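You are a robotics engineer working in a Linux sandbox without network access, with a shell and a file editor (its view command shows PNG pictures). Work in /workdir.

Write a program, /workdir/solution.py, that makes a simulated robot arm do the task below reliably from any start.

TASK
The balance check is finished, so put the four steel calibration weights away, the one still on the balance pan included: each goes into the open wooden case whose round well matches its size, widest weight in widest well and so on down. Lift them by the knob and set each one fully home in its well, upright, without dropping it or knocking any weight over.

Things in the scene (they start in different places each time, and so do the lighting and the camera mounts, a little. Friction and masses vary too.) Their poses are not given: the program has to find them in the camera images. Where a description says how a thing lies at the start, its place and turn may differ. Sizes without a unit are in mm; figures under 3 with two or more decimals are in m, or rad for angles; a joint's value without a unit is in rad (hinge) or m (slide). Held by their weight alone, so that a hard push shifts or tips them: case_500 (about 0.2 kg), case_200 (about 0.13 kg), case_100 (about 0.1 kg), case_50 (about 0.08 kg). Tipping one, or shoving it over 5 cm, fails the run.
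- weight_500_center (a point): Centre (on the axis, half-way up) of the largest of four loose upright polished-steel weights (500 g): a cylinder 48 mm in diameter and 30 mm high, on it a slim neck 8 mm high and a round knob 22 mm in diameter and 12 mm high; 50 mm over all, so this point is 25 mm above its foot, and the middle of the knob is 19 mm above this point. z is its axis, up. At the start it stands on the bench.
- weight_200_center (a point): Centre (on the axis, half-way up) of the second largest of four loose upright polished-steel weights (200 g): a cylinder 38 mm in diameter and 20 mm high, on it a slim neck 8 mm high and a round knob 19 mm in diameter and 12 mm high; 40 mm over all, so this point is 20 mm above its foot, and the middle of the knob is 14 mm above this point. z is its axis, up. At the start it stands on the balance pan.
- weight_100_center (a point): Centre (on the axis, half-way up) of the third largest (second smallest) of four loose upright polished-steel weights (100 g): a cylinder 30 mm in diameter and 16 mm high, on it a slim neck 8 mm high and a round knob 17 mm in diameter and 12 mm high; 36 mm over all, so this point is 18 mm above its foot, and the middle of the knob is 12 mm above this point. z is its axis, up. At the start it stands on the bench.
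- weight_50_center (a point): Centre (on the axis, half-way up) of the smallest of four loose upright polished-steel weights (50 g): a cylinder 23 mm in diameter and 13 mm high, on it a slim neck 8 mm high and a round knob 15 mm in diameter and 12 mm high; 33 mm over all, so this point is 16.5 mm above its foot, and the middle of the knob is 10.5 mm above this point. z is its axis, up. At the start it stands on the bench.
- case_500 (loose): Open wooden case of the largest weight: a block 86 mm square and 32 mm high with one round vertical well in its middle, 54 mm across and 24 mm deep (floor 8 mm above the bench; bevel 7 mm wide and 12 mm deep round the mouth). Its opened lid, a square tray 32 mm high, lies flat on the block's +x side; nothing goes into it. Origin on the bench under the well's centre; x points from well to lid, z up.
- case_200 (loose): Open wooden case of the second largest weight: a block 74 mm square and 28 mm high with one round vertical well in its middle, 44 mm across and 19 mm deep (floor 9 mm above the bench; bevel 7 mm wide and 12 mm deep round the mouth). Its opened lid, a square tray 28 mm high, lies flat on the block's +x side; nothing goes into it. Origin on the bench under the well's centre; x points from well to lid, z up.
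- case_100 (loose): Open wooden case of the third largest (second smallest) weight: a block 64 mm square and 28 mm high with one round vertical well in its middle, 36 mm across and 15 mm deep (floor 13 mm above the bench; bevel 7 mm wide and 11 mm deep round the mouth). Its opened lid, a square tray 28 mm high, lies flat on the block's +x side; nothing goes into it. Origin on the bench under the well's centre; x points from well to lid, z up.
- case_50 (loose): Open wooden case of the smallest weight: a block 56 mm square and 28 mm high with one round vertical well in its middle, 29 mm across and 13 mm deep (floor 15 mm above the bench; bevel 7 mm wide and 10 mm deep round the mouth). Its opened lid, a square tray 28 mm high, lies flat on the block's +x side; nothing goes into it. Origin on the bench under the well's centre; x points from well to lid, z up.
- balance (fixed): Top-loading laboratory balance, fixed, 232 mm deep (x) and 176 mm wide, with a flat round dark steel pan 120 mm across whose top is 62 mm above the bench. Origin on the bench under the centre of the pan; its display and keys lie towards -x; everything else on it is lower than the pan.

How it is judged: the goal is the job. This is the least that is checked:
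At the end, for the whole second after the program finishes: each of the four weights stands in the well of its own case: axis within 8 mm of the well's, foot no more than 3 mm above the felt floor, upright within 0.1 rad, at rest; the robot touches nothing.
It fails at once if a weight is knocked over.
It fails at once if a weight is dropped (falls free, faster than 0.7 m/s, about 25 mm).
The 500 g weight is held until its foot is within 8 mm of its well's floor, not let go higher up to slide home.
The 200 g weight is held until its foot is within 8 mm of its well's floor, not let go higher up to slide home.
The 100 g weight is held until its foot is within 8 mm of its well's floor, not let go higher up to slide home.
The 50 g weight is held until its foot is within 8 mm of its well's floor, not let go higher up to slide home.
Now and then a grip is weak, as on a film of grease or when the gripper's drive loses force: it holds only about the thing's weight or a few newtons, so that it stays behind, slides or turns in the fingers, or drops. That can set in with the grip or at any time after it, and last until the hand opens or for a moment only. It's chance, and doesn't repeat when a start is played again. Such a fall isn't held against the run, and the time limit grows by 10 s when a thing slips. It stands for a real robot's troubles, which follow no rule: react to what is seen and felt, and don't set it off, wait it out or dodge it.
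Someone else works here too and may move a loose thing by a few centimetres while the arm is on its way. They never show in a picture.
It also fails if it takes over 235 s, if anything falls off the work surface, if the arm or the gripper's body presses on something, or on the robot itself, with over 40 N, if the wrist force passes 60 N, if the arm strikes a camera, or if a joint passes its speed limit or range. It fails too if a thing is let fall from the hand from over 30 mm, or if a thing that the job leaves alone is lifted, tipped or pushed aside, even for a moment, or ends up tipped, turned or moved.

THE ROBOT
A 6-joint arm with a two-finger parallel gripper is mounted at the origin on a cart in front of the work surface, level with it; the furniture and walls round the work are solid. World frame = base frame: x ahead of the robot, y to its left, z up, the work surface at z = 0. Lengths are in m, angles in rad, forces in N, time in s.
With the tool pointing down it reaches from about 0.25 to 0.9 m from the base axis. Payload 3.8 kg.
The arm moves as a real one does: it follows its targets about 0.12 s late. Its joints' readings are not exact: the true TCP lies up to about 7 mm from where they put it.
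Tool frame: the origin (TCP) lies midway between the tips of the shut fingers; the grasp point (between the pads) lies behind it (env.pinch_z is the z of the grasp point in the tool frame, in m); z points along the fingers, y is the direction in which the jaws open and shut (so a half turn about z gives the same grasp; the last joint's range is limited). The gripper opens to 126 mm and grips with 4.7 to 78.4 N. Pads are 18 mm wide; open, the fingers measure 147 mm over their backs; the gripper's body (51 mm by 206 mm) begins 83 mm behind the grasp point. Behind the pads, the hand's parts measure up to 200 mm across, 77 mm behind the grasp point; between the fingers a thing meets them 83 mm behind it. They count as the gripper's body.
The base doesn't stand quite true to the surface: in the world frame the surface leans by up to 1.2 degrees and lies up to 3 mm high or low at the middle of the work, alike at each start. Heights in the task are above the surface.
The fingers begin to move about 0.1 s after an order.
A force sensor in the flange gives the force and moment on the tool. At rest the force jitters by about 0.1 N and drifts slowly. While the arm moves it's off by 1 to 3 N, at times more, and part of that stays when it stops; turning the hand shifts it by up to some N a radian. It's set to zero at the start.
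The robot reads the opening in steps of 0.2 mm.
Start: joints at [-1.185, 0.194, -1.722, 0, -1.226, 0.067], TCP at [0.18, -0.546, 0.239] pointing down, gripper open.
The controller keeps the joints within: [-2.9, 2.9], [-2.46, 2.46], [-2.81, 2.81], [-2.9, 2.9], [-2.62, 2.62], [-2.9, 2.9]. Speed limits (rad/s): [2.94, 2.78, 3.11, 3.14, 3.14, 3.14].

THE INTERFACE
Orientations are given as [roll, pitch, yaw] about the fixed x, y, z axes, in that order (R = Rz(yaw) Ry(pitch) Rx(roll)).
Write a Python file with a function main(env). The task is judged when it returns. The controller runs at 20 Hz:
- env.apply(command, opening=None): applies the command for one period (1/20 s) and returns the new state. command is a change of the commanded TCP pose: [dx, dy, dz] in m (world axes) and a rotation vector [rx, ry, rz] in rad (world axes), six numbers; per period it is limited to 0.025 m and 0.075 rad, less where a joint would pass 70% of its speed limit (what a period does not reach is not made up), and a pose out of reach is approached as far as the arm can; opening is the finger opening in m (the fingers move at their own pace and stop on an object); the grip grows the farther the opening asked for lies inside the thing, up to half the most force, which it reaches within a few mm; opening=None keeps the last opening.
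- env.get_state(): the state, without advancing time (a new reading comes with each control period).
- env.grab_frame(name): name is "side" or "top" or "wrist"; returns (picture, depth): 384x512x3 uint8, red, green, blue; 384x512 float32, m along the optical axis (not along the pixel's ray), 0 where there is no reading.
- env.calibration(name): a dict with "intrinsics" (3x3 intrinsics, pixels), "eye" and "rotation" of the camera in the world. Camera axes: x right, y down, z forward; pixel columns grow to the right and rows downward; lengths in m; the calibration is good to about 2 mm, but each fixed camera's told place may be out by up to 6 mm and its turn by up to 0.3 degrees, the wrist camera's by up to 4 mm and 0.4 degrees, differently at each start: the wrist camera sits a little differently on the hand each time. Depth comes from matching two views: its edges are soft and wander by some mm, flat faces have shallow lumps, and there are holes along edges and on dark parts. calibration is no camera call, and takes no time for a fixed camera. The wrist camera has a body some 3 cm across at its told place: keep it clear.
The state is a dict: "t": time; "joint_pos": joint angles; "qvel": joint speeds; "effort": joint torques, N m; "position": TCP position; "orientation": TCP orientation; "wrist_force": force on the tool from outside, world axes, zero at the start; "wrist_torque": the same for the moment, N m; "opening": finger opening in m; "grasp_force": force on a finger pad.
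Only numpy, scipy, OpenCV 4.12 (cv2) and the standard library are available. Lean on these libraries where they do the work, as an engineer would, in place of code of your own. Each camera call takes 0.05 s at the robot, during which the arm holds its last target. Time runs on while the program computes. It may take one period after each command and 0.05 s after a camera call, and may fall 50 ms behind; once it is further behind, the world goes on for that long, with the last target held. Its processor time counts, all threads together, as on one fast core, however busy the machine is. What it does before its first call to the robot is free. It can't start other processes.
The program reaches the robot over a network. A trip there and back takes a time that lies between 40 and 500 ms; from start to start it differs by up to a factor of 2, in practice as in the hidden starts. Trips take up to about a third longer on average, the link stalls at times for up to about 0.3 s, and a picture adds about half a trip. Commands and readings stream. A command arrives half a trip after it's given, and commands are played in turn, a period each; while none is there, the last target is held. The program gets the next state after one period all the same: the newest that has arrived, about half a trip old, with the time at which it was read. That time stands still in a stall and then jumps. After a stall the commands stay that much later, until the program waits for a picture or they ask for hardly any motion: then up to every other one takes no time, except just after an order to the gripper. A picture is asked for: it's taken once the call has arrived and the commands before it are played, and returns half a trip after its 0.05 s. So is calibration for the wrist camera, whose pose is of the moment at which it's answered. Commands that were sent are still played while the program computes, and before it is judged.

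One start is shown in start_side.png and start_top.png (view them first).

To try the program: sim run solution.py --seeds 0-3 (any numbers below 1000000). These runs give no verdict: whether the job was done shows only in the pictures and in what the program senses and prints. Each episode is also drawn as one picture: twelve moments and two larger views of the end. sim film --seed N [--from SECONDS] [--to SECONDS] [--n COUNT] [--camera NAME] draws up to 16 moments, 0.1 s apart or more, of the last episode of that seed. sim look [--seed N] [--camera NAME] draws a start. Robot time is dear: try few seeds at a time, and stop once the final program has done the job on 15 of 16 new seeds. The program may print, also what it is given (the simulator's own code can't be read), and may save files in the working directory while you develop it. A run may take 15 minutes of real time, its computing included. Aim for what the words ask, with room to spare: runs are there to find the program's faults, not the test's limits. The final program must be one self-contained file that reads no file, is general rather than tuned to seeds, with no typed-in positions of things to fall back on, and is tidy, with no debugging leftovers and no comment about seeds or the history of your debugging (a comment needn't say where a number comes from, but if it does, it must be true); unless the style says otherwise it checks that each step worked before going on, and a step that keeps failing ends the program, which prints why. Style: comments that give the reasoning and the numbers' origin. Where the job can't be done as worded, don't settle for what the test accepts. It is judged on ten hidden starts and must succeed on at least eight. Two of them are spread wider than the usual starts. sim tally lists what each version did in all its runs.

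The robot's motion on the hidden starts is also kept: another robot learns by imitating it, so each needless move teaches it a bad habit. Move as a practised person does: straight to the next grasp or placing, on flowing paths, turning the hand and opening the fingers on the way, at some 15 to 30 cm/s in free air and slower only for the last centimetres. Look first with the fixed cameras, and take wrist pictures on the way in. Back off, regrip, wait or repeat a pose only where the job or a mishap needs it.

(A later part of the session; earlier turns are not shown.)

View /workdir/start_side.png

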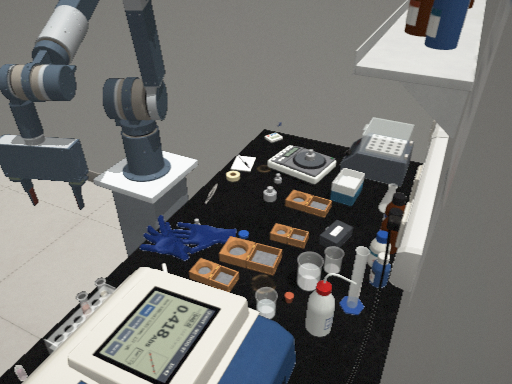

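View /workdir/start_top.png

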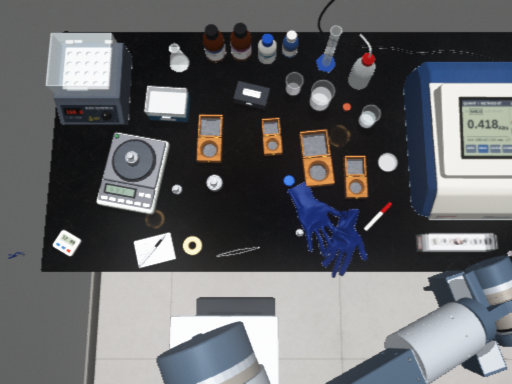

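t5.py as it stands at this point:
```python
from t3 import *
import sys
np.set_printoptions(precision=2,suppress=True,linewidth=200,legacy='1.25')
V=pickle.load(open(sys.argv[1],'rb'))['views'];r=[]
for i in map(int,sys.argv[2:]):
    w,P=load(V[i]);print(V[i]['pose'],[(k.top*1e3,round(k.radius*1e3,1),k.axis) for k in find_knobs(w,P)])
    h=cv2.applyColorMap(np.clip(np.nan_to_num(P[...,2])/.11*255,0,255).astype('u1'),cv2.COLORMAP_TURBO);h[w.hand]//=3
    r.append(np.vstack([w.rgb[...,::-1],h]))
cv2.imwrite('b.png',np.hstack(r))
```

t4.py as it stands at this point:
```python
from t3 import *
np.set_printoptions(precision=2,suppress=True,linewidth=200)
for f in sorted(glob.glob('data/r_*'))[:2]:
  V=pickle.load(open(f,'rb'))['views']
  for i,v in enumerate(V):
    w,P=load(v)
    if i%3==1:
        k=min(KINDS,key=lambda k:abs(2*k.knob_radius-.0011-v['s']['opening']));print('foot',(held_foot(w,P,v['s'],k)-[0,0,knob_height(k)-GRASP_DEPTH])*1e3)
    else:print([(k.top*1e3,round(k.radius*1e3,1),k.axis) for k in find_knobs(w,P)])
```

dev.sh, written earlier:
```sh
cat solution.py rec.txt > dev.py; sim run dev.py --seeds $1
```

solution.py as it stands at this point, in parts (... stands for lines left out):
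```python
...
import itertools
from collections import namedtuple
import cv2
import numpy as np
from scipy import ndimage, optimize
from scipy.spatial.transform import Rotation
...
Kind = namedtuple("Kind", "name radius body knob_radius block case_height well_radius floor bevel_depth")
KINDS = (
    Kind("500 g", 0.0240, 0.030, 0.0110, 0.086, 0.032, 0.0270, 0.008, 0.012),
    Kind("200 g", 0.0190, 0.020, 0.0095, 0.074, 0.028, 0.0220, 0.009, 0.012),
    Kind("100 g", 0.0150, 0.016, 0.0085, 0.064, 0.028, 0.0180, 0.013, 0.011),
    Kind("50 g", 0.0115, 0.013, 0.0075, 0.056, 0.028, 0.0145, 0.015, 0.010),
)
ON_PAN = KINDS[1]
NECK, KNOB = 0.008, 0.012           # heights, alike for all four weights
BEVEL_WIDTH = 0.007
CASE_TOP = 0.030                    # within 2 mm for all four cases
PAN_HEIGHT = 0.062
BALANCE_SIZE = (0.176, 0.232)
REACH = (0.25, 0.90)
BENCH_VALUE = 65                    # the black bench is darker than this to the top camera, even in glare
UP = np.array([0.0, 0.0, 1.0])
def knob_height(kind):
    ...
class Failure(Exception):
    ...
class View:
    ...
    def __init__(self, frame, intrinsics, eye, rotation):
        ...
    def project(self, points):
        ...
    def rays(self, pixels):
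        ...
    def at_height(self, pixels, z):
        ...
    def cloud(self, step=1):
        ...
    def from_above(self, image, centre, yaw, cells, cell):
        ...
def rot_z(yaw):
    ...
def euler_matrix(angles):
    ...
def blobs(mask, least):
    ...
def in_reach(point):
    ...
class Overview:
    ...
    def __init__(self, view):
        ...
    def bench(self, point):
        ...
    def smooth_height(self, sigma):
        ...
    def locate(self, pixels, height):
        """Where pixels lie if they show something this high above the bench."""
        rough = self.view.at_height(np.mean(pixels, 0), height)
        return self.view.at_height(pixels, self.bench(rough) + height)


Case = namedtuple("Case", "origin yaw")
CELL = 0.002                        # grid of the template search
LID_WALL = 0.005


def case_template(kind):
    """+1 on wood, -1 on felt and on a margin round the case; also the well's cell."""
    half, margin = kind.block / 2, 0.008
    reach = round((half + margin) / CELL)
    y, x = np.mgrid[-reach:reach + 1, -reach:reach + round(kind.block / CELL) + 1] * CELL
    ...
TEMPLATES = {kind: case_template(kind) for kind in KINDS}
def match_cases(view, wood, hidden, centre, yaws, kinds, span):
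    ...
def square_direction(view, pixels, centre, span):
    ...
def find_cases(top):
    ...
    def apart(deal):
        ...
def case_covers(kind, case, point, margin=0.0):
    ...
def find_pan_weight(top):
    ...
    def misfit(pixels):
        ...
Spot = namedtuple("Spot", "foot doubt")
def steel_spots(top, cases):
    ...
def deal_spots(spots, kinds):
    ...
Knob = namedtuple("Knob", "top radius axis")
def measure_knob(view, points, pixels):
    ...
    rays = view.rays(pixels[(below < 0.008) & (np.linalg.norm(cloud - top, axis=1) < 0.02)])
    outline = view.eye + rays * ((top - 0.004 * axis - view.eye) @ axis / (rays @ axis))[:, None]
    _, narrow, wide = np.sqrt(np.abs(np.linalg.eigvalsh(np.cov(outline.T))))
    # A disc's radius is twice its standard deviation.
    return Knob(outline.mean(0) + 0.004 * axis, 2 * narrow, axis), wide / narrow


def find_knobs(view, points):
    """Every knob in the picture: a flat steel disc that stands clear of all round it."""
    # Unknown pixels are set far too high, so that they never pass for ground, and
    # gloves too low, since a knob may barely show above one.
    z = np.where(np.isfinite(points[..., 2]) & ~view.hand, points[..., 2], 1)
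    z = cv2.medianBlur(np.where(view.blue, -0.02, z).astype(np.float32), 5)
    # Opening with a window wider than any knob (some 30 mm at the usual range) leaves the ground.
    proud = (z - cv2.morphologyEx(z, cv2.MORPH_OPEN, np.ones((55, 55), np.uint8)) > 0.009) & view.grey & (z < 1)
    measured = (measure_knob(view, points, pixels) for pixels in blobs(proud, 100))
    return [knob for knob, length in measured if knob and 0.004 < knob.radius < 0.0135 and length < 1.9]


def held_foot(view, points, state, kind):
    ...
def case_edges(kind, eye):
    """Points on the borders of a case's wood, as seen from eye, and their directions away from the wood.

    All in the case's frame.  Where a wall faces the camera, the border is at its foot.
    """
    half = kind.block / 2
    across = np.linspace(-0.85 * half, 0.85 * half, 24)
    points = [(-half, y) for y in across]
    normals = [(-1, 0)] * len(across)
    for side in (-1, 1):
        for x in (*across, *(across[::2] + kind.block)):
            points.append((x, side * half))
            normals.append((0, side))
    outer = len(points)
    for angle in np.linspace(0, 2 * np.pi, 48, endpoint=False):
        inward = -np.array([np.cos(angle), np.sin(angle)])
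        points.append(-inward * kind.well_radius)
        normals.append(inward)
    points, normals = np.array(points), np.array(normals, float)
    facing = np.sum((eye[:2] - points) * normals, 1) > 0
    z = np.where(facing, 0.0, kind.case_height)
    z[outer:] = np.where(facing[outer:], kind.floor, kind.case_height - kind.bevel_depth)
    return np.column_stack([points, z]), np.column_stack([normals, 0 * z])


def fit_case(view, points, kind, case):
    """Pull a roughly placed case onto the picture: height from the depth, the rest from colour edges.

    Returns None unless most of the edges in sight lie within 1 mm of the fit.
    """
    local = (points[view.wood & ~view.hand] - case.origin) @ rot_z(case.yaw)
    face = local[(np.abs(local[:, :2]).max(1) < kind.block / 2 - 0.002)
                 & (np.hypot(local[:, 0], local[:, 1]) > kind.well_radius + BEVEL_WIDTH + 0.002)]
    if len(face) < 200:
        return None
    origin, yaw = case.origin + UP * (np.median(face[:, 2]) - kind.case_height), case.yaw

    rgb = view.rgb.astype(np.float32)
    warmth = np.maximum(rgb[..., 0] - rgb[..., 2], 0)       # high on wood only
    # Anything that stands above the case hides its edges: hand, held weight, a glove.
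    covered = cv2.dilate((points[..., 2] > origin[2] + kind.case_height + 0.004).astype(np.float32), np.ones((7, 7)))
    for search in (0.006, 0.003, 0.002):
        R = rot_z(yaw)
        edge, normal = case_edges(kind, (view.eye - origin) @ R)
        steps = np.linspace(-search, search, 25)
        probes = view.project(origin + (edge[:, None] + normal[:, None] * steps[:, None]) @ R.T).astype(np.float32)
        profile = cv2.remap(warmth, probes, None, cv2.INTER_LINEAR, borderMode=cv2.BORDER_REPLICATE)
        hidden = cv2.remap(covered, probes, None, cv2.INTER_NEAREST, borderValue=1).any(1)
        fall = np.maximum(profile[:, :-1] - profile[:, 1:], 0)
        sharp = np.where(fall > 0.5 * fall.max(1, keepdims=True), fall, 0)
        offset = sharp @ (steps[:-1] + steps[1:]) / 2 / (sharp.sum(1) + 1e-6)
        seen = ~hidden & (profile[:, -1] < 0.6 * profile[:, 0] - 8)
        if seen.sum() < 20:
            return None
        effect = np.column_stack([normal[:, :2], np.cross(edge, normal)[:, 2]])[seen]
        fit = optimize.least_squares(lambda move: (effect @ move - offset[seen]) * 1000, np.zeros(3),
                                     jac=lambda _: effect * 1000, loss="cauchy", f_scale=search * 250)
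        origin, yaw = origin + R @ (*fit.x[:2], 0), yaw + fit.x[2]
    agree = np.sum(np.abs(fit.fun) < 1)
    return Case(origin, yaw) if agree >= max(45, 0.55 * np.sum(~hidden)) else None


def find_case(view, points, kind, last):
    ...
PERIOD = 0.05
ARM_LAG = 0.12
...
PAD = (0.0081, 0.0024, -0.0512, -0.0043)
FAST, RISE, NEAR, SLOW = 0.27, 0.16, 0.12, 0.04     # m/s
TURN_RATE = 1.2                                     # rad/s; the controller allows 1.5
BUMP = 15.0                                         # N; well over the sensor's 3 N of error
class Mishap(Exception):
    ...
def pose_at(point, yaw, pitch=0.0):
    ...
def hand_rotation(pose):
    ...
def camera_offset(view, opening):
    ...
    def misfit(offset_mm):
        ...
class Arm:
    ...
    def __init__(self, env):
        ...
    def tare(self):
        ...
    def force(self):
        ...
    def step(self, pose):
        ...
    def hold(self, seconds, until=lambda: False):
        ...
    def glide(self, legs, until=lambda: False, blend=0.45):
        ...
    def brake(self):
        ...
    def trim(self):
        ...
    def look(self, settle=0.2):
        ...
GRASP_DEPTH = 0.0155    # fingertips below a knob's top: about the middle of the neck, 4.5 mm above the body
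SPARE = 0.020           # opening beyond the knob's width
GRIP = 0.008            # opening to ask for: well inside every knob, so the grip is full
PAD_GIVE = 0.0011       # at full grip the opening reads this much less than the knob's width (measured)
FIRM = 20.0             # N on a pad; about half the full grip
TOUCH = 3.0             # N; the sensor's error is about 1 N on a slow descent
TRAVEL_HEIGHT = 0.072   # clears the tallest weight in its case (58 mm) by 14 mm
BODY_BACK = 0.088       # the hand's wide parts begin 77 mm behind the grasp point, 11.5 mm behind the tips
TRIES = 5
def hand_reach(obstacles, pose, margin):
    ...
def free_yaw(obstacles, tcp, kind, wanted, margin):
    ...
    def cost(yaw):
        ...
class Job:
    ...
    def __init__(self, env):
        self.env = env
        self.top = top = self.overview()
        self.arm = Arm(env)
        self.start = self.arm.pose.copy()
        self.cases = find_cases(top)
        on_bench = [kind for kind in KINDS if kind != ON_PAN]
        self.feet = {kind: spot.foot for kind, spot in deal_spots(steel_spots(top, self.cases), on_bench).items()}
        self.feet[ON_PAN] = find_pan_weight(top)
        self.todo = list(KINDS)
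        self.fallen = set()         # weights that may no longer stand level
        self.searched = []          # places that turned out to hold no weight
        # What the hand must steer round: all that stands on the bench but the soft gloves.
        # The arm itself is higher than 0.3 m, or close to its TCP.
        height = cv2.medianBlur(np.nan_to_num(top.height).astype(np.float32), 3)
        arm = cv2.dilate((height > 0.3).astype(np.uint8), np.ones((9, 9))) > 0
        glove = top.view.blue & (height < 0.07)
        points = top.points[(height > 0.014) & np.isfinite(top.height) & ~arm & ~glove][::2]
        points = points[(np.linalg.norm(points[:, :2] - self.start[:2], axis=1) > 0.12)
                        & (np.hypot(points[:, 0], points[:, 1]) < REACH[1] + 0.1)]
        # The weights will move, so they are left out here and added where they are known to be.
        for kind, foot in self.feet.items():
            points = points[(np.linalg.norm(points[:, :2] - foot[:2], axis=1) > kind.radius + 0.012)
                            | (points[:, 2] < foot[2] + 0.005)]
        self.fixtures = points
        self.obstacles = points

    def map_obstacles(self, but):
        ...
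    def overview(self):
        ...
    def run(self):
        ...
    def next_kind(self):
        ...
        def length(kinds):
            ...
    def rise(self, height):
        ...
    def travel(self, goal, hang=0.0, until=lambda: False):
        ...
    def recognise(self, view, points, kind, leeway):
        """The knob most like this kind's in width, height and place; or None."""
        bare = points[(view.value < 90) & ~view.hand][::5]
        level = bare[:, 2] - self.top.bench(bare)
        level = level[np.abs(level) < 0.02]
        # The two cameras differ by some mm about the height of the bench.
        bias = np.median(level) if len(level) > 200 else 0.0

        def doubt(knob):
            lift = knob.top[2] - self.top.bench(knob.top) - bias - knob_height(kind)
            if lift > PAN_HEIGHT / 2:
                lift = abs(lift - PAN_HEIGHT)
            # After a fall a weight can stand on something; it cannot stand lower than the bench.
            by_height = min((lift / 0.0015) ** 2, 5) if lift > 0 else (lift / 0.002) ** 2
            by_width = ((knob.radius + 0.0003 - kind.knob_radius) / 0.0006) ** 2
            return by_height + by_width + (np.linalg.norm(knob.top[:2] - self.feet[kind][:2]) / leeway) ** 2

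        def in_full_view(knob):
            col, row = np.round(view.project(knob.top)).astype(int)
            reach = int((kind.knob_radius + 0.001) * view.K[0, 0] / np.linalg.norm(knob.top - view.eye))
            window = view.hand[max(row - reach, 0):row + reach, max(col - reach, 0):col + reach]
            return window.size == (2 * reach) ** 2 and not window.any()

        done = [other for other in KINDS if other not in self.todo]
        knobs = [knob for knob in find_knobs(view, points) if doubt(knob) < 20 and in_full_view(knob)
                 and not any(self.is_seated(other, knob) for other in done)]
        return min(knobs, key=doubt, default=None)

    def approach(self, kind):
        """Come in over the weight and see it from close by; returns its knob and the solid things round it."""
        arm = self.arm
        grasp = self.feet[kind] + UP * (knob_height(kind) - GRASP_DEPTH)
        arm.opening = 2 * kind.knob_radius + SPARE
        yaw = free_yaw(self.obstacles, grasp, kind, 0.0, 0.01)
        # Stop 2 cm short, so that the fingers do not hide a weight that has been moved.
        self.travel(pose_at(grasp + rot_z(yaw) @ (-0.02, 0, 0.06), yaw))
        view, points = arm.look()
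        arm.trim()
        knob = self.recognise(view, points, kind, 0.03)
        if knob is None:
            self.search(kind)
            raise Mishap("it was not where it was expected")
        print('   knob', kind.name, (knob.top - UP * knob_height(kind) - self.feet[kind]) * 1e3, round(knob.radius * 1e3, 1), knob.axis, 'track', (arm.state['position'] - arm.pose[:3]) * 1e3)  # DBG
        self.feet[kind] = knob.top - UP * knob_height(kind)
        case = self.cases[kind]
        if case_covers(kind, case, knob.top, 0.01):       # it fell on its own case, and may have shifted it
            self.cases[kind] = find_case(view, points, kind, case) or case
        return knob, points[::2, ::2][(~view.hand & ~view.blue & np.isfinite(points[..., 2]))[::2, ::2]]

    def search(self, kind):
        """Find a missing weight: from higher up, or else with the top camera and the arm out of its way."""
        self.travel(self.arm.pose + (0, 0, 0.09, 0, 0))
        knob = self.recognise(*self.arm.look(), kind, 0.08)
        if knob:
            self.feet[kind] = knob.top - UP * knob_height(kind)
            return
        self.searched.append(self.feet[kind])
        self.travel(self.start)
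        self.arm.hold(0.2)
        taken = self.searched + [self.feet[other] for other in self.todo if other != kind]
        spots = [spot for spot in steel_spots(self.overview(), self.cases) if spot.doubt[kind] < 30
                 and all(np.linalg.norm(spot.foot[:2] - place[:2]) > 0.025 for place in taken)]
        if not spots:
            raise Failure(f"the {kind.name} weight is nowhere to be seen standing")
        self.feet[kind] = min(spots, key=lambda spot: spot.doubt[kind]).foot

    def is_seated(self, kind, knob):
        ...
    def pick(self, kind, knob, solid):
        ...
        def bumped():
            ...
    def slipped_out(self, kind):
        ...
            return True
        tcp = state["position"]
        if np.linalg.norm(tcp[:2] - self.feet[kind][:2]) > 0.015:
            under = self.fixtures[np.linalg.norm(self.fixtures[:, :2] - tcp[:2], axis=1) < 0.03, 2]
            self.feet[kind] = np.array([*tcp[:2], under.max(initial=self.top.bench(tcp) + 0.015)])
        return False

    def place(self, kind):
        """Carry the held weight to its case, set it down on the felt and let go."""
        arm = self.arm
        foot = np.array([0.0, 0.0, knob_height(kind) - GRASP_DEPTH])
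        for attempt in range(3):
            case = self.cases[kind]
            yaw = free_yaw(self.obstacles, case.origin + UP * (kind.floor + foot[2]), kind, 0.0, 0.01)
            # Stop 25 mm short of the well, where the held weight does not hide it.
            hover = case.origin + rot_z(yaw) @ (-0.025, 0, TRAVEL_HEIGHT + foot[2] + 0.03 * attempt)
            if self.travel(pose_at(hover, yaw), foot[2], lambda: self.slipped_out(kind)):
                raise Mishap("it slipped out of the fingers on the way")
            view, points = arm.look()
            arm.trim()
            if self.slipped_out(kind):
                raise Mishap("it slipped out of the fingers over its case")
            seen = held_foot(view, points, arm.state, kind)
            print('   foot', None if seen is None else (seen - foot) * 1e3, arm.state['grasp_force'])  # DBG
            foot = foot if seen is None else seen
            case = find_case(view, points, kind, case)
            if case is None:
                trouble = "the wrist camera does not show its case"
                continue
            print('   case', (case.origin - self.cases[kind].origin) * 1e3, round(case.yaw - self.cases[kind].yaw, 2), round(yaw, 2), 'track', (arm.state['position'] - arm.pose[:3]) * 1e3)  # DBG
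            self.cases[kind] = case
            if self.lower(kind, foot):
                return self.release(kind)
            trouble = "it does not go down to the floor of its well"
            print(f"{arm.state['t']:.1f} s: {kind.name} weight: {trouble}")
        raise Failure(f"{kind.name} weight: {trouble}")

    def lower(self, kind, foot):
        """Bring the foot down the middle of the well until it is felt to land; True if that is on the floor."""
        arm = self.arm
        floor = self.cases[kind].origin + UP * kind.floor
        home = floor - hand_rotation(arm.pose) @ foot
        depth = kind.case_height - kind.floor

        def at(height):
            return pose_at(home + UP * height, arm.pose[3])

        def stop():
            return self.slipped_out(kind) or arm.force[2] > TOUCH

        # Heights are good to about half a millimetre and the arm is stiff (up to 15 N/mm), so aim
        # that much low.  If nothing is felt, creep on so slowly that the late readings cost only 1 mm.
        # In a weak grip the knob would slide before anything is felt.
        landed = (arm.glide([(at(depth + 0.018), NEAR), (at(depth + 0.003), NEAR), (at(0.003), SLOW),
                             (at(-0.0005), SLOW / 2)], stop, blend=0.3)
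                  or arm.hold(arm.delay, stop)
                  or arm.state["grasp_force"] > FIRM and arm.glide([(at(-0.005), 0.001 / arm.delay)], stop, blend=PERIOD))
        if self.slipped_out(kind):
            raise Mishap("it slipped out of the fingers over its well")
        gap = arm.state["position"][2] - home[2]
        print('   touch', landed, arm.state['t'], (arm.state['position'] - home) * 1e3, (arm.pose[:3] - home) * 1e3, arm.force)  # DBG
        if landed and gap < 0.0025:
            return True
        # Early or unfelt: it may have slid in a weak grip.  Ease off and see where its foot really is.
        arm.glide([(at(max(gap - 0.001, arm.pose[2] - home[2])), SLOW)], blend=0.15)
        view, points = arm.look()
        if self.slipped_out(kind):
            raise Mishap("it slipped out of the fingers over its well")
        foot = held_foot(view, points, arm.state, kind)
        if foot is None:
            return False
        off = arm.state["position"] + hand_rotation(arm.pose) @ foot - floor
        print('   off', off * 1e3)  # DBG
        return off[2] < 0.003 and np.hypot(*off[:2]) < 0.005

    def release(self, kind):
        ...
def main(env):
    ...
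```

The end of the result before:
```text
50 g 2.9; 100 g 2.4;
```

```bash
cd /workdir; python3 - <<'E'
s=open('solution.py').read()
def rep(a,b):
    global s
    assert s.count(a)==1,(a,s.count(a));s=s.replace(a,b)
rep("LID_WALL = 0.005\n","LID_WALL, LID_GAP = 0.005, 0.003    # read off the pictures: the tray's wall, the gap at its hinge\n")
rep("""    points = [(-half, y) for y in across]
    normals = [(-1, 0)] * len(across)
""","""    points = [(-half, y) for y in across] + [(3 * half + LID_GAP, y) for y in across[::2]]
    normals = [(-1, 0)] * len(across) + [(1, 0)] * len(across[::2])
""")
rep("""    agree = np.sum(np.abs(fit.fun) < 1)
    return Case(origin, yaw) if agree >= max(45, 0.55 * np.sum(~hidden)) else None
""","""    agree = np.abs(fit.fun) < 1
    along, sideways = np.sum(effect[agree, :2] ** 2, 0)
    print('   fit', agree.sum(), np.sum(~hidden), round(along), round(sideways))  # DBG
    return Case(origin, yaw) if agree.sum() > 0.55 * np.sum(~hidden) and along > 8 and sideways > 20 else None
""")
rep("    Returns None unless most of the edges in sight lie within 1 mm of the fit.\n","    Returns None unless most of the edges in sight lie within 1 mm of the fit, and fix it both ways.\n")
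rep('''def find_knobs(view, points):''','''def has_body(view, knob):
    """Whether the camera is stopped all round the knob where its weight's body should be.

    It is not with a bottle cap, or with the round side of a weight that lies on the bench.
    """
    angles = np.linspace(0, 2 * np.pi, 24, endpoint=False)
    sideways = np.linalg.svd(knob.axis[None])[2][1:]
    ring = knob.top - (KNOB + NECK) * knob.axis + (knob.radius + 0.002) * np.column_stack(
        [np.cos(angles), np.sin(angles)]) @ sideways
    depth = cv2.remap(view.depth, view.project(ring)[None].astype(np.float32), None, cv2.INTER_NEAREST)[0]
    return np.mean(depth > (ring - view.eye) @ view.R[:, 2] + 0.006) < 0.2


def find_knobs(view, points):''')
rep("""    return [knob for knob, length in measured if knob and 0.004 < knob.radius < 0.0135 and length < 1.9]""","""    return [knob for knob, length in measured
            if knob and 0.004 < knob.radius < 0.0135 and length < 1.9 and has_body(view, knob)]""")
rep("""        done = [other for other in KINDS if other not in self.todo]
        knobs = [knob for knob in find_knobs(view, points) if doubt(knob) < 20 and in_full_view(knob)
                 and not any(self.is_seated(other, knob) for other in done)]
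""","""        # Until a weight has been held, the top camera may have mistaken it for another.
        others = [self.feet[other] for other in KINDS
                  if other != kind and (other not in self.todo or kind in self.fallen)]
        knobs = [knob for knob in find_knobs(view, points) if doubt(knob) < 20 and in_full_view(knob)
                 and all(np.linalg.norm(knob.top[:2] - foot[:2]) > 0.018 for foot in others)]
""")
rep("""        self.fallen = set() ""","""        self.seen_cases = set()     # those that the wrist camera has measured
        self.shifts = []            # from where the top camera put things to where the wrist camera found them
        self.fallen = set() """)
rep("""        self.feet[kind] = knob.top - UP * knob_height(kind)
        case = self.cases[kind]
        if case_covers(kind, case, knob.top, 0.01):       # it fell on its own case, and may have shifted it
            self.cases[kind] = find_case(view, points, kind, case) or case
""","""        foot = knob.top - UP * knob_height(kind)
        if kind not in self.fallen:
            self.shifts.append(foot - self.feet[kind])
        elif case_covers(kind, self.cases[kind], foot):     # it fell on its own case, and may have shifted it
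            self.measure_case(view, points, kind)
        self.feet[kind] = foot
""")
rep('''    def place(self, kind):''','''    def expected_case(self, kind):
        """The case, allowing for the top camera's error as far as that has shown itself."""
        case = self.cases[kind]
        # That error stays under 2 cm; a larger shift is somebody's doing.
        shifts = [shift for shift in self.shifts if np.hypot(*shift[:2]) < 0.02]
        if kind in self.seen_cases or not shifts:
            return case
        return Case(case.origin + np.median(shifts, axis=0), case.yaw)

    def measure_case(self, view, points, kind):
        case = find_case(view, points, kind, self.expected_case(kind))
        if case:
            print('   case', (case.origin - self.expected_case(kind).origin) * 1e3, round(case.yaw - self.cases[kind].yaw, 2), self.arm.pose[3])  # DBG
            if kind not in self.seen_cases:
                self.shifts.append(case.origin - self.cases[kind].origin)
            self.seen_cases.add(kind)
            self.cases[kind] = case
        return case is not None

    def place(self, kind):''')
rep("""            case = self.cases[kind]
            yaw = free_yaw""","""            case = self.expected_case(kind)
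            yaw = free_yaw""")
rep("""            # Stop 25 mm short of the well, where the held weight does not hide it.
            hover = case.origin + rot_z(yaw) @ (-0.025, 0, TRAVEL_HEIGHT + foot[2] + 0.03 * attempt)
""","""            # Straight over the well, so that a slip lands in it and not on an edge.  The weight hides
            # part of the case from there; further tries look from farther back and higher up.
            hover = case.origin + UP * (TRAVEL_HEIGHT + foot[2]) + attempt * rot_z(yaw) @ (-0.025, 0, 0.015)
""")
i=s.index("            case = find_case(view, points, kind, case)\n");j=s.index("    def lower(")
s=s[:i]+'''            if not self.measure_case(view, points, kind):
                trouble = "the wrist camera does not show its case"
            elif not self.lower(kind, foot):
                trouble = "it does not go down to the floor of its well"
            else:
                return self.release(kind)
            print(f"{arm.state['t']:.1f} s: {kind.name} weight: {trouble}")
        raise Failure(f"3 tries to set down the {kind.name} weight failed; the last: {trouble}")

'''+s[j:]
rep("[(at(depth + 0.018), NEAR)","[(at(depth + 0.022), NEAR)")
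open('solution.py','w').write(s)
s=open('inj.txt').read()
s=s.replace("if _cnt[0]<-2","if _cnt[0]<-5").replace("14+d/.27*20","40+d/.27*20")
open('inj.txt','w').write(s)
E
python3 t5.py data/r_227194077.pkl 5 6 7 9 10 11; python3 t4.py | grep -v foot | cut -c1-200; sh dev.sh 8-11
```

```text
[ 0.6  -0.34  0.11  0.17  0.  ] [(array([ 527.04, -224.81,   38.34]), 8.3, array([ 0.05, -0.05,  1.  ])), (array([ 523.72, -300.48,   29.48]), 8.1, array([ 0.36, -0.12,  0.92]))]
[ 0.58 -0.32  0.12  0.    0.  ] [(array([ 526.88, -223.78,   38.68]), 8.1, array([ 0.08, -0.06,  0.99]))]
[ 0.58 -0.32  0.21  0.    0.  ] [(array([ 527.8 , -224.79,   39.36]), 7.5, array([ 0.04, -0.06,  1.  ])), (array([ 492.17, -326.16,   41.01]), 11.3, array([0.19, 0.04, 0.98]))]
[ 0.58 -0.2   0.1   0.    0.  ] [(array([562.27, -16.13,  34.42]), 6.3, array([ 0.16, -0.2 ,  0.97])), (array([ 533.26, -166.13,   32.41]), 9.3, array([0.05, 0.26, 0.96])), (array([ 505.17, -323.37,   29.35]), 8.0, array([0.75, 0.16, 0.64]))]
[ 0.5  -0.22  0.1   0.    0.  ] [(array([ 528.25, -169.07,   32.19]), 11.8, array([-0.13,  0.16,  0.98])), (array([ 491.66, -324.75,   40.  ]), 12.3, array([0.14, 0.06, 0.99]))]
[ 0.5  -0.22  0.19  0.    0.  ] [(array([562.05, -14.05,  34.79]), 6.6, array([-0.01, -0.08,  1.  ])), (array([ 529.88, -169.59,   32.84]), 11.4, array([-0.11,  0.22,  0.97])), (array([ 491.73, -324.84,   41.27]), 11.8, array([0.07, 0.07, 1.  ]))]
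[(array([566.38, -27.31,  39.04]), np.float64(7.9), array([-0.01, -0.01,  1.  ])), (array([525.25,  58.47,  36.  ]), np.float64(7.1), array([ 0.02, -0.01,  1.  ])), (array([493.67, -30.59,  52.89]), n
[(array([565.64, -28.87,  39.46]), np.float64(7.7), array([ 0.04, -0.04,  1.  ])), (array([ 544.93, -162.66,   61.42]), np.float64(10.5), array([-0.01, -0.01,  1.  ])), (array([ 503.12, -301.75,   12.
[(array([565.7 , -27.86,  38.97]), np.float64(8.2), array([ 0.02, -0.04,  1.  ])), (array([ 547.47, -144.84,   60.45]), np.float64(8.1), array([0.07, 0.08, 0.99])), (array([524.73,  58.5 ,  35.9 ]), n
[(array([ 663.27, -282.28,   52.74]), np.float64(8.1), array([0.02, 0.01, 1.  ]))]
[(array([692.69, 332.77,  51.52]), np.float64(5.9), array([0.54, 0.02, 0.84])), (array([605.28, 266.81, 104.07]), np.float64(9.4), array([-0.  , -0.04,  1.  ]))]
[(array([712.9 ,  53.11,  51.2 ]), np.float64(9.1), array([ 0.03, -0.  ,  1.  ]))]
[(array([524.29,  59.32,  35.6 ]), np.float64(6.8), array([ 0.  , -0.03,  1.  ]))]
[(array([ 453.97, -472.34,   53.5 ]), np.float64(7.2), array([ 0.06, -0.01,  1.  ]))]
[(array([524.86, -17.66,  25.79]), np.float64(4.5), array([-0.17, -0.8 ,  0.57])), (array([488.64, -70.27,  36.56]), np.float64(6.9), array([ 0.03, -0.  ,  1.  ])), (array([ 462.73, -144.34,   39.59])
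[(array([ 646.15, -324.34,   53.47]), np.float64(8.2), array([0.05, 0.  , 1.  ]))]
[(array([529.63,   9.11,  53.92]), np.float64(10.3), array([0.  , 0.01, 1.  ])), (array([489.1 , -68.52,  36.88]), np.float64(6.9), array([-0.02,  0.01,  1.  ]))]
[(array([ 546.12, -197.59,   52.03]), np.float64(7.1), array([0.05, 0.01, 1.  ]))]
[(array([530.02,  10.73,  53.3 ]), np.float64(10.8), array([0.02, 0.  , 1.  ]))]
[(array([619.91, -67.57,  61.33]), np.float64(10.8), array([ 0.01, -0.01,  1.  ]))]
[(array([599.33, 324.85, 104.7 ]), np.float64(9.4), array([ 0.01, -0.04,  1.  ]))]
[(array([ 471.16, -415.  ,   54.65]), np.float64(9.0), array([0.03, 0.02, 1.  ]))]
seed 8: ran (40.07 s, 0.07 s of it while the program computed)
  peaks (forces smoothed over 0.04 s; joint_speed as a share of its limit): {'wrist_N': 23.16, 'joint_speed': 0.24}; upsets: ['weight_500 was moved 16 mm at 3.7 s']
  printed:
       knob 500 g [14.7  16.9  -1.56] 10.9 [-0.    0.01  1.  ] track [0. 0. 0.]
       grasp 6.4083 0.021110999999999998 39.20870270580053 [0.85 0.84 0.31] [ 1.27 -0.66 -0.98] 0.0 0.0
       foot [-2.62  0.    0.08] 39.20011527836323
       fit 98 99 17 81
       case [ 8.47  3.21 -1.8 ] -0.01 0.0
       touch True 10.8417 [-0.17 -0.19  0.57] [ 0.  -0.  -0.5] [-0.95 -0.78  9.79]
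       seated [(array([ 0.81, -0.54,  0.32]), 10.8, array([0.01, 0.  , 1.  ]))]
    11.6 s: the 500 g weight is in its well
       knob 100 g [ 7.02  1.87 -2.26] 8.2 [-0.02 -0.    1.  ] track [ 0.06 -0.13 -0.11]
       grasp 15.1333 0.015889999999999998 39.21088792383671 [ 0.57 -0.09  0.27] [-0.13  0.11  0.24] 0.0 0.0
       foot [ 0.18  0.   -0.59] 39.20003045350313
       fit 116 116 29 87
       case [ 1.23  0.68 -0.4 ] -0.0 0.0
       touch True 18.775 [0.11 0.06 0.97] [ 0.   0.  -0.5] [-2.46  0.05 22.82]
       seated [(array([-0.01,  0.26,  0.78]), 7.9, array([0.02, 0.01, 1.  ]))]
    19.5 s: the 100 g weight is in its well
       knob 200 g [ 2.06  7.3  -0.55] 9.3 [ 0.   -0.05  1.  ] track [-0.29 -0.01 -0.22]
       grasp 24.1583 0.017932999999999998 39.20815195888281 [0.36 0.25 0.33] [0.26 0.03 0.74] 0.0 0.0
       foot [-0.38  0.    0.24] 39.200276769697666
       fit 111 113 24 87
       case [-0.01  2.36  0.33] 0.0 0.0
       touch True 28.3083 [-0.17 -0.04  0.3 ] [ 0.   0.  -0.5] [-1.72 -0.83 21.28]
       seated [(array([ 14.72,   0.14, -19.92]), 6.7, array([0.22, 0.01, 0.97])), (array([-0.38,  0.1 ,  0.26]), 9.1, array([0.02, 0.01, 1.  ]))]
    29.1 s: the 200 g weight is in its well
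       knob 50 g [ 6.27  4.22 -1.99] 7.1 [-0.02 -0.04  1.  ] track [ 0.16  0.04 -0.11]
       grasp 32.6417 0.013847 39.22071397304535 [ 0.55 -0.03  0.15] [-0.61 -0.36  0.89] 0.0 0.0
       foot [ 0.69  0.   -0.32] 39.20021250844002
       fit 110 110 25 85
       case [-2.5  -5.99  0.47] 0.0 0.0
       touch True 36.925 [-0.26 -0.55  0.21] [ 0.   0.  -0.5] [-0.47  1.82 17.58]
       seated [(array([ 96.74, 105.7 , -17.11]), 12.0, array([0.01, 0.  , 1.  ])), (array([-0.97, -0.79,  0.11]), 7.1, array([-0.  ,  0.01,  1.  ])), (array([-44.25,  51.38, -47.09]), 6.9, array([ 0.23, -0.18,  0.96])), (array([-28.  , -10.54, -19.67]), 4.8, array([0.01, 0.  , 1.  ]))]
    37.7 s: the 50 g weight is in its well
    data/r_227338330.pkl
seed 9: ran (40.1 s, 0.05 s of it while the program computed)
  peaks (forces smoothed over 0.04 s; joint_speed as a share of its limit): {'wrist_N': 15.24, 'joint_speed': 0.22}; upsets: ['weight_500 was moved 22 mm at 5.1 s']
  printed:
       knob 50 g [ 1.78 -1.54  3.08] 6.8 [-0.04  0.02  1.  ] track [0. 0. 0.]
       grasp 5.8333 0.013847 39.2041502147913 [0.9  0.15 0.28] [ 0.29 -0.51 -0.24] 0.0 0.0
       foot [-0.75  0.    0.82] 39.20284152030945
       fit 114 114 25 89
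       case [-3.53 -1.14  0.08] 0.02 0.0
       touch True 9.15 [-0.02  0.01 -0.5 ] [ 0.   0.  -0.5] [ 0.02 -0.31  3.87]
       seated [(array([-0.7 ,  0.8 , -0.63]), 6.9, array([0.02, 0.02, 1.  ]))]
    9.9 s: the 50 g weight is in its well
       knob 100 g [0.01 1.48 3.3 ] 8.3 [0.03 0.04 1.  ] track [ 0.42 -0.49  0.35]
       grasp 13.8333 0.015889999999999998 39.20386366546154 [0.41 0.3  0.01] [-0.3   0.43 -1.11] 0.0 0.0
       foot [-0.56  0.    0.69] 39.202914498746395
       fit 119 119 29 90
       case [3.23 4.86 0.5 ] 0.0 0.0
       touch True 17.7 [-0.03  0.1  -0.41] [ 0.   0.  -0.5] [-0.46 -1.19  9.64]
       seated [(array([ 0.28,  0.88, -0.56]), 7.8, array([0.03, 0.01, 1.  ]))]
    18.4 s: the 100 g weight is in its well
       knob 500 g [-21.11  -9.38   2.83] 10.5 [-0.01 -0.    1.  ] track [-0.1   0.13 -0.52]
       grasp 21.6917 0.020884 39.200412444770336 [ 0.11  0.12 -0.12] [-0.36  0.25 -0.99] 0.0 0.0
       foot [ 0.02  0.   -0.27] 39.20013628900051
       fit 102 102 14 88
       case [ 1.74 -0.93 -0.12] 0.01 0.0
       touch True 25.5583 [-0.06  0.21 -0.12] [ 0.   0.  -0.5] [-0.89 -0.94 11.08]
       seated [(array([  1.37, 130.54,  -9.79]), 7.0, array([ 0.02, -0.14,  0.99])), (array([ 0.42,  0.5 , -0.08]), 10.6, array([-0.01,  0.01,  1.  ]))]
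    26.3 s: the 500 g weight is in its well
       knob 200 g [-3.68  0.33  2.9 ] 9.1 [0.01 0.01 1.  ] track [0.11 0.03 0.83]
       grasp 30.5917 0.017932999999999998 39.20053359121084 [0.49 0.41 0.2 ] [-0.22  0.04 -1.49] 0.0 0.0
       foot [-0.56  0.   -0.62] 39.199816435575485
       fit 101 101 28 73
       case [ 1.15 -8.44  0.4 ] 0.02 -0.17453292519943292
       touch True 37.0083 [ 0.33 -0.35 -0.81] [ 0.    0.   -2.07] [-0.59  0.51  5.52]
       seated [(array([-0.02,  0.22, -1.35]), 9.0, array([-0., -0.,  1.]))]
    37.7 s: the 200 g weight is in its well
    data/r_227350272.pkl
seed 10: ran (42.37 s, 0.07 s of it while the program computed)
  peaks (forces smoothed over 0.04 s; joint_speed as a share of its limit): {'wrist_N': 14.47, 'joint_speed': 0.23}
  printed:
       knob 100 g [ 5.73 -0.16  5.34] 7.8 [ 0.03 -0.01  1.  ] track [0. 0. 0.]
       grasp 6.2083 0.015889999999999998 39.20001681894064 [0.91 0.46 0.31] [ 0.83  0.83 -1.07] 0.0 0.0
       foot [-1.26  0.    2.5 ] 12.45787426829338
       fit 114 114 27 87
       case [ 2.71 -4.45  0.73] 0.02 0.0
       touch False 10.4417 [ 0.14 -0.29 -0.47] [ 0.   0.  -0.5] [0.28 0.24 1.94]
       off [-0.56 -0.24  0.24]
       seated [(array([-0.54,  0.36, -0.03]), 8.2, array([0.06, 0.  , 1.  ]))]
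    12.1 s: the 100 g weight is in its well
       knob 500 g [4.53 1.63 5.12] 10.2 [-0.01  0.02  1.  ] track [ 0.2  -0.24  0.3 ]
       grasp 16.625 0.021338 20.755247175693512 [0.42 0.36 0.06] [ 0.   -0.21  0.16] 0.0 0.0
       foot [-0.96  0.    0.17] 39.1998191177845
       fit 99 99 14 85
       case [2.09 1.84 0.04] 0.01 0.0
       touch True 20.7917 [-0.4   0.07  0.01] [ 0.   0.  -0.5] [-1.06 -1.95  6.95]
       seated [(array([-0.33,  0.45, -0.11]), 10.8, array([0.01, 0.  , 1.  ]))]
    21.6 s: the 500 g weight is in its well
       knob 200 g [4.38 1.24 5.24] 9.0 [ 0.02 -0.01  1.  ] track [-0.26  0.2  -0.12]
       grasp 25.55 0.017932999999999998 39.20068223029375 [0.32 0.28 0.22] [ 0.64 -0.56 -0.65] 0.0 0.0
       foot [-0.67  0.    0.52] 39.19973596930504
       fit 116 116 25 91
       case [ 2.57 -2.19  0.23] 0.01 0.0
       touch True 29.9333 [-0.21  0.02  0.12] [ 0.   0.  -0.5] [-1.61 -0.71  9.71]
       seated [(array([-0.79,  0.46, -0.12]), 9.1, array([ 0.01, -0.  ,  1.  ]))]
    30.7 s: the 200 g weight is in its well
       knob 50 g [6.87 2.77 5.25] 7.1 [-0.01  0.05  1.  ] track [ 0.32 -0.36 -0.07]
       grasp 34.55 0.013847 39.200227707624435 [0.45 0.18 0.14] [ 0.72 -0.51 -0.83] 0.0 0.0
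       foot [-0.93  0.    0.38] 39.20004844665527
       fit 116 117 25 91
       case [ 0.37 -4.5   1.13] -0.02 0.0
       touch True 39.175 [-0.02 -0.36  0.18] [-0.  -0.  -0.5] [-1.18  0.6  13.77]
       seated [(array([  6.75, 114.42,   0.46]), 8.2, array([ 0.04, -0.03,  1.  ])), (array([-0.1 ,  0.26,  0.08]), 7.0, array([ 0.06, -0.  ,  1.  ]))]
    40.0 s: the 50 g weight is in its well
    data/r_227343577.pkl
seed 11: ran (42.76 s, 0.06 s of it while the program computed)
  peaks (forces smoothed over 0.04 s; joint_speed as a share of its limit): {'wrist_N': 20.25, 'joint_speed': 0.21}
  printed:
       knob 500 g [13.29  0.26 -0.45] 10.4 [ 0.03 -0.02  1.  ] track [0. 0. 0.]
       grasp 6.425 0.021110999999999998 39.4273775909096 [1.09 0.27 0.45] [ 2.85 -2.11 -3.92] 0.0 0.0
       foot [-1.31  0.    0.33] 39.20008711516857
       fit 101 101 12 89
       case [ 3.12 -2.84 -0.25] -0.0 0.0
       touch True 10.4833 [-0.23 -0.06  1.04] [ 0.   0.  -0.5] [-1.18  2.98 10.24]
       seated [(array([-0.04, -0.09,  0.49]), 11.0, array([ 0.  , -0.01,  1.  ]))]
    11.4 s: the 500 g weight is in its well
       knob 100 g [13.25  2.27 -0.5 ] 8.0 [ 0.05 -0.03  1.  ] track [-0.   -0.18 -0.13]
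       grasp 15.65 0.016117 39.50748698785901 [0.61 0.07 0.31] [-0.12  0.23  1.31] 0.0 0.0
       foot [0.7  0.   0.22] 39.20011393725872
       fit 123 123 29 94
       case [4.71 2.02 0.3 ] 0.01 0.0
       touch True 19.4583 [-0.05  0.11  0.46] [ 0.   0.  -0.5] [-3.35  1.54 17.83]
       seated [(array([-0.51,  0.57,  0.23]), 8.4, array([0.02, 0.02, 1.  ]))]
    20.4 s: the 100 g weight is in its well
       knob 50 g [13.71  6.69  0.03] 6.9 [0.04 0.04 1.  ] track [0.15 0.08 0.27]
       grasp 24.7167 0.014074 39.46111877448857 [0.48 0.3  0.2 ] [-0.16  0.27 -0.32] 0.0 0.0
       foot [-0.24  0.    0.22] 39.19956408441067
       fit 121 123 31 90
       case [2.07 2.57 0.52] 0.02 0.0
       touch True 28.775 [-0.    0.01  0.49] [ 0.   0.  -0.5] [-2.42 -1.63 14.51]
       seated [(array([0.2 , 0.52, 0.37]), 7.2, array([0.06, 0.  , 1.  ]))]
    29.7 s: the 50 g weight is in its well
       knob 200 g [13.36 -0.27  1.12] 8.8 [ 0.   -0.02  1.  ] track [-0.12  0.3   0.07]
       grasp 33.8417 0.017932999999999998 39.42292017862201 [ 0.58 -0.05  0.33] [-0.99  2.59 -2.18] 0.0 0.0
       foot [0.01 0.   0.3 ] 39.200105890631676
       fit 117 117 26 91
       case [ 3.69 -6.96  0.31] -0.0 0.0
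       touch True 39.35 [-0.32 -0.26  0.23] [ 0.   0.  -0.5] [0.05 0.57 3.54]
       seated [(array([ 31.46, 110.96,   7.36]), 10.7, array([0.01, 0.01, 1.  ])), (array([-0.42,  0.05, -0.35]), 9.4, array([0.01, 0.02, 1.  ]))]
    40.2 s: the 200 g weight is in its well
    data/r_227341614.pkl
seed 8 drawn, picture: /workdir/pics/film_48_8.png
seed 9 drawn, picture: /workdir/pics/film_48_9.png
seed 10 drawn, picture: /workdir/pics/film_48_10.png
seed 11 drawn, picture: /workdir/pics/film_48_11.png
4 run
```

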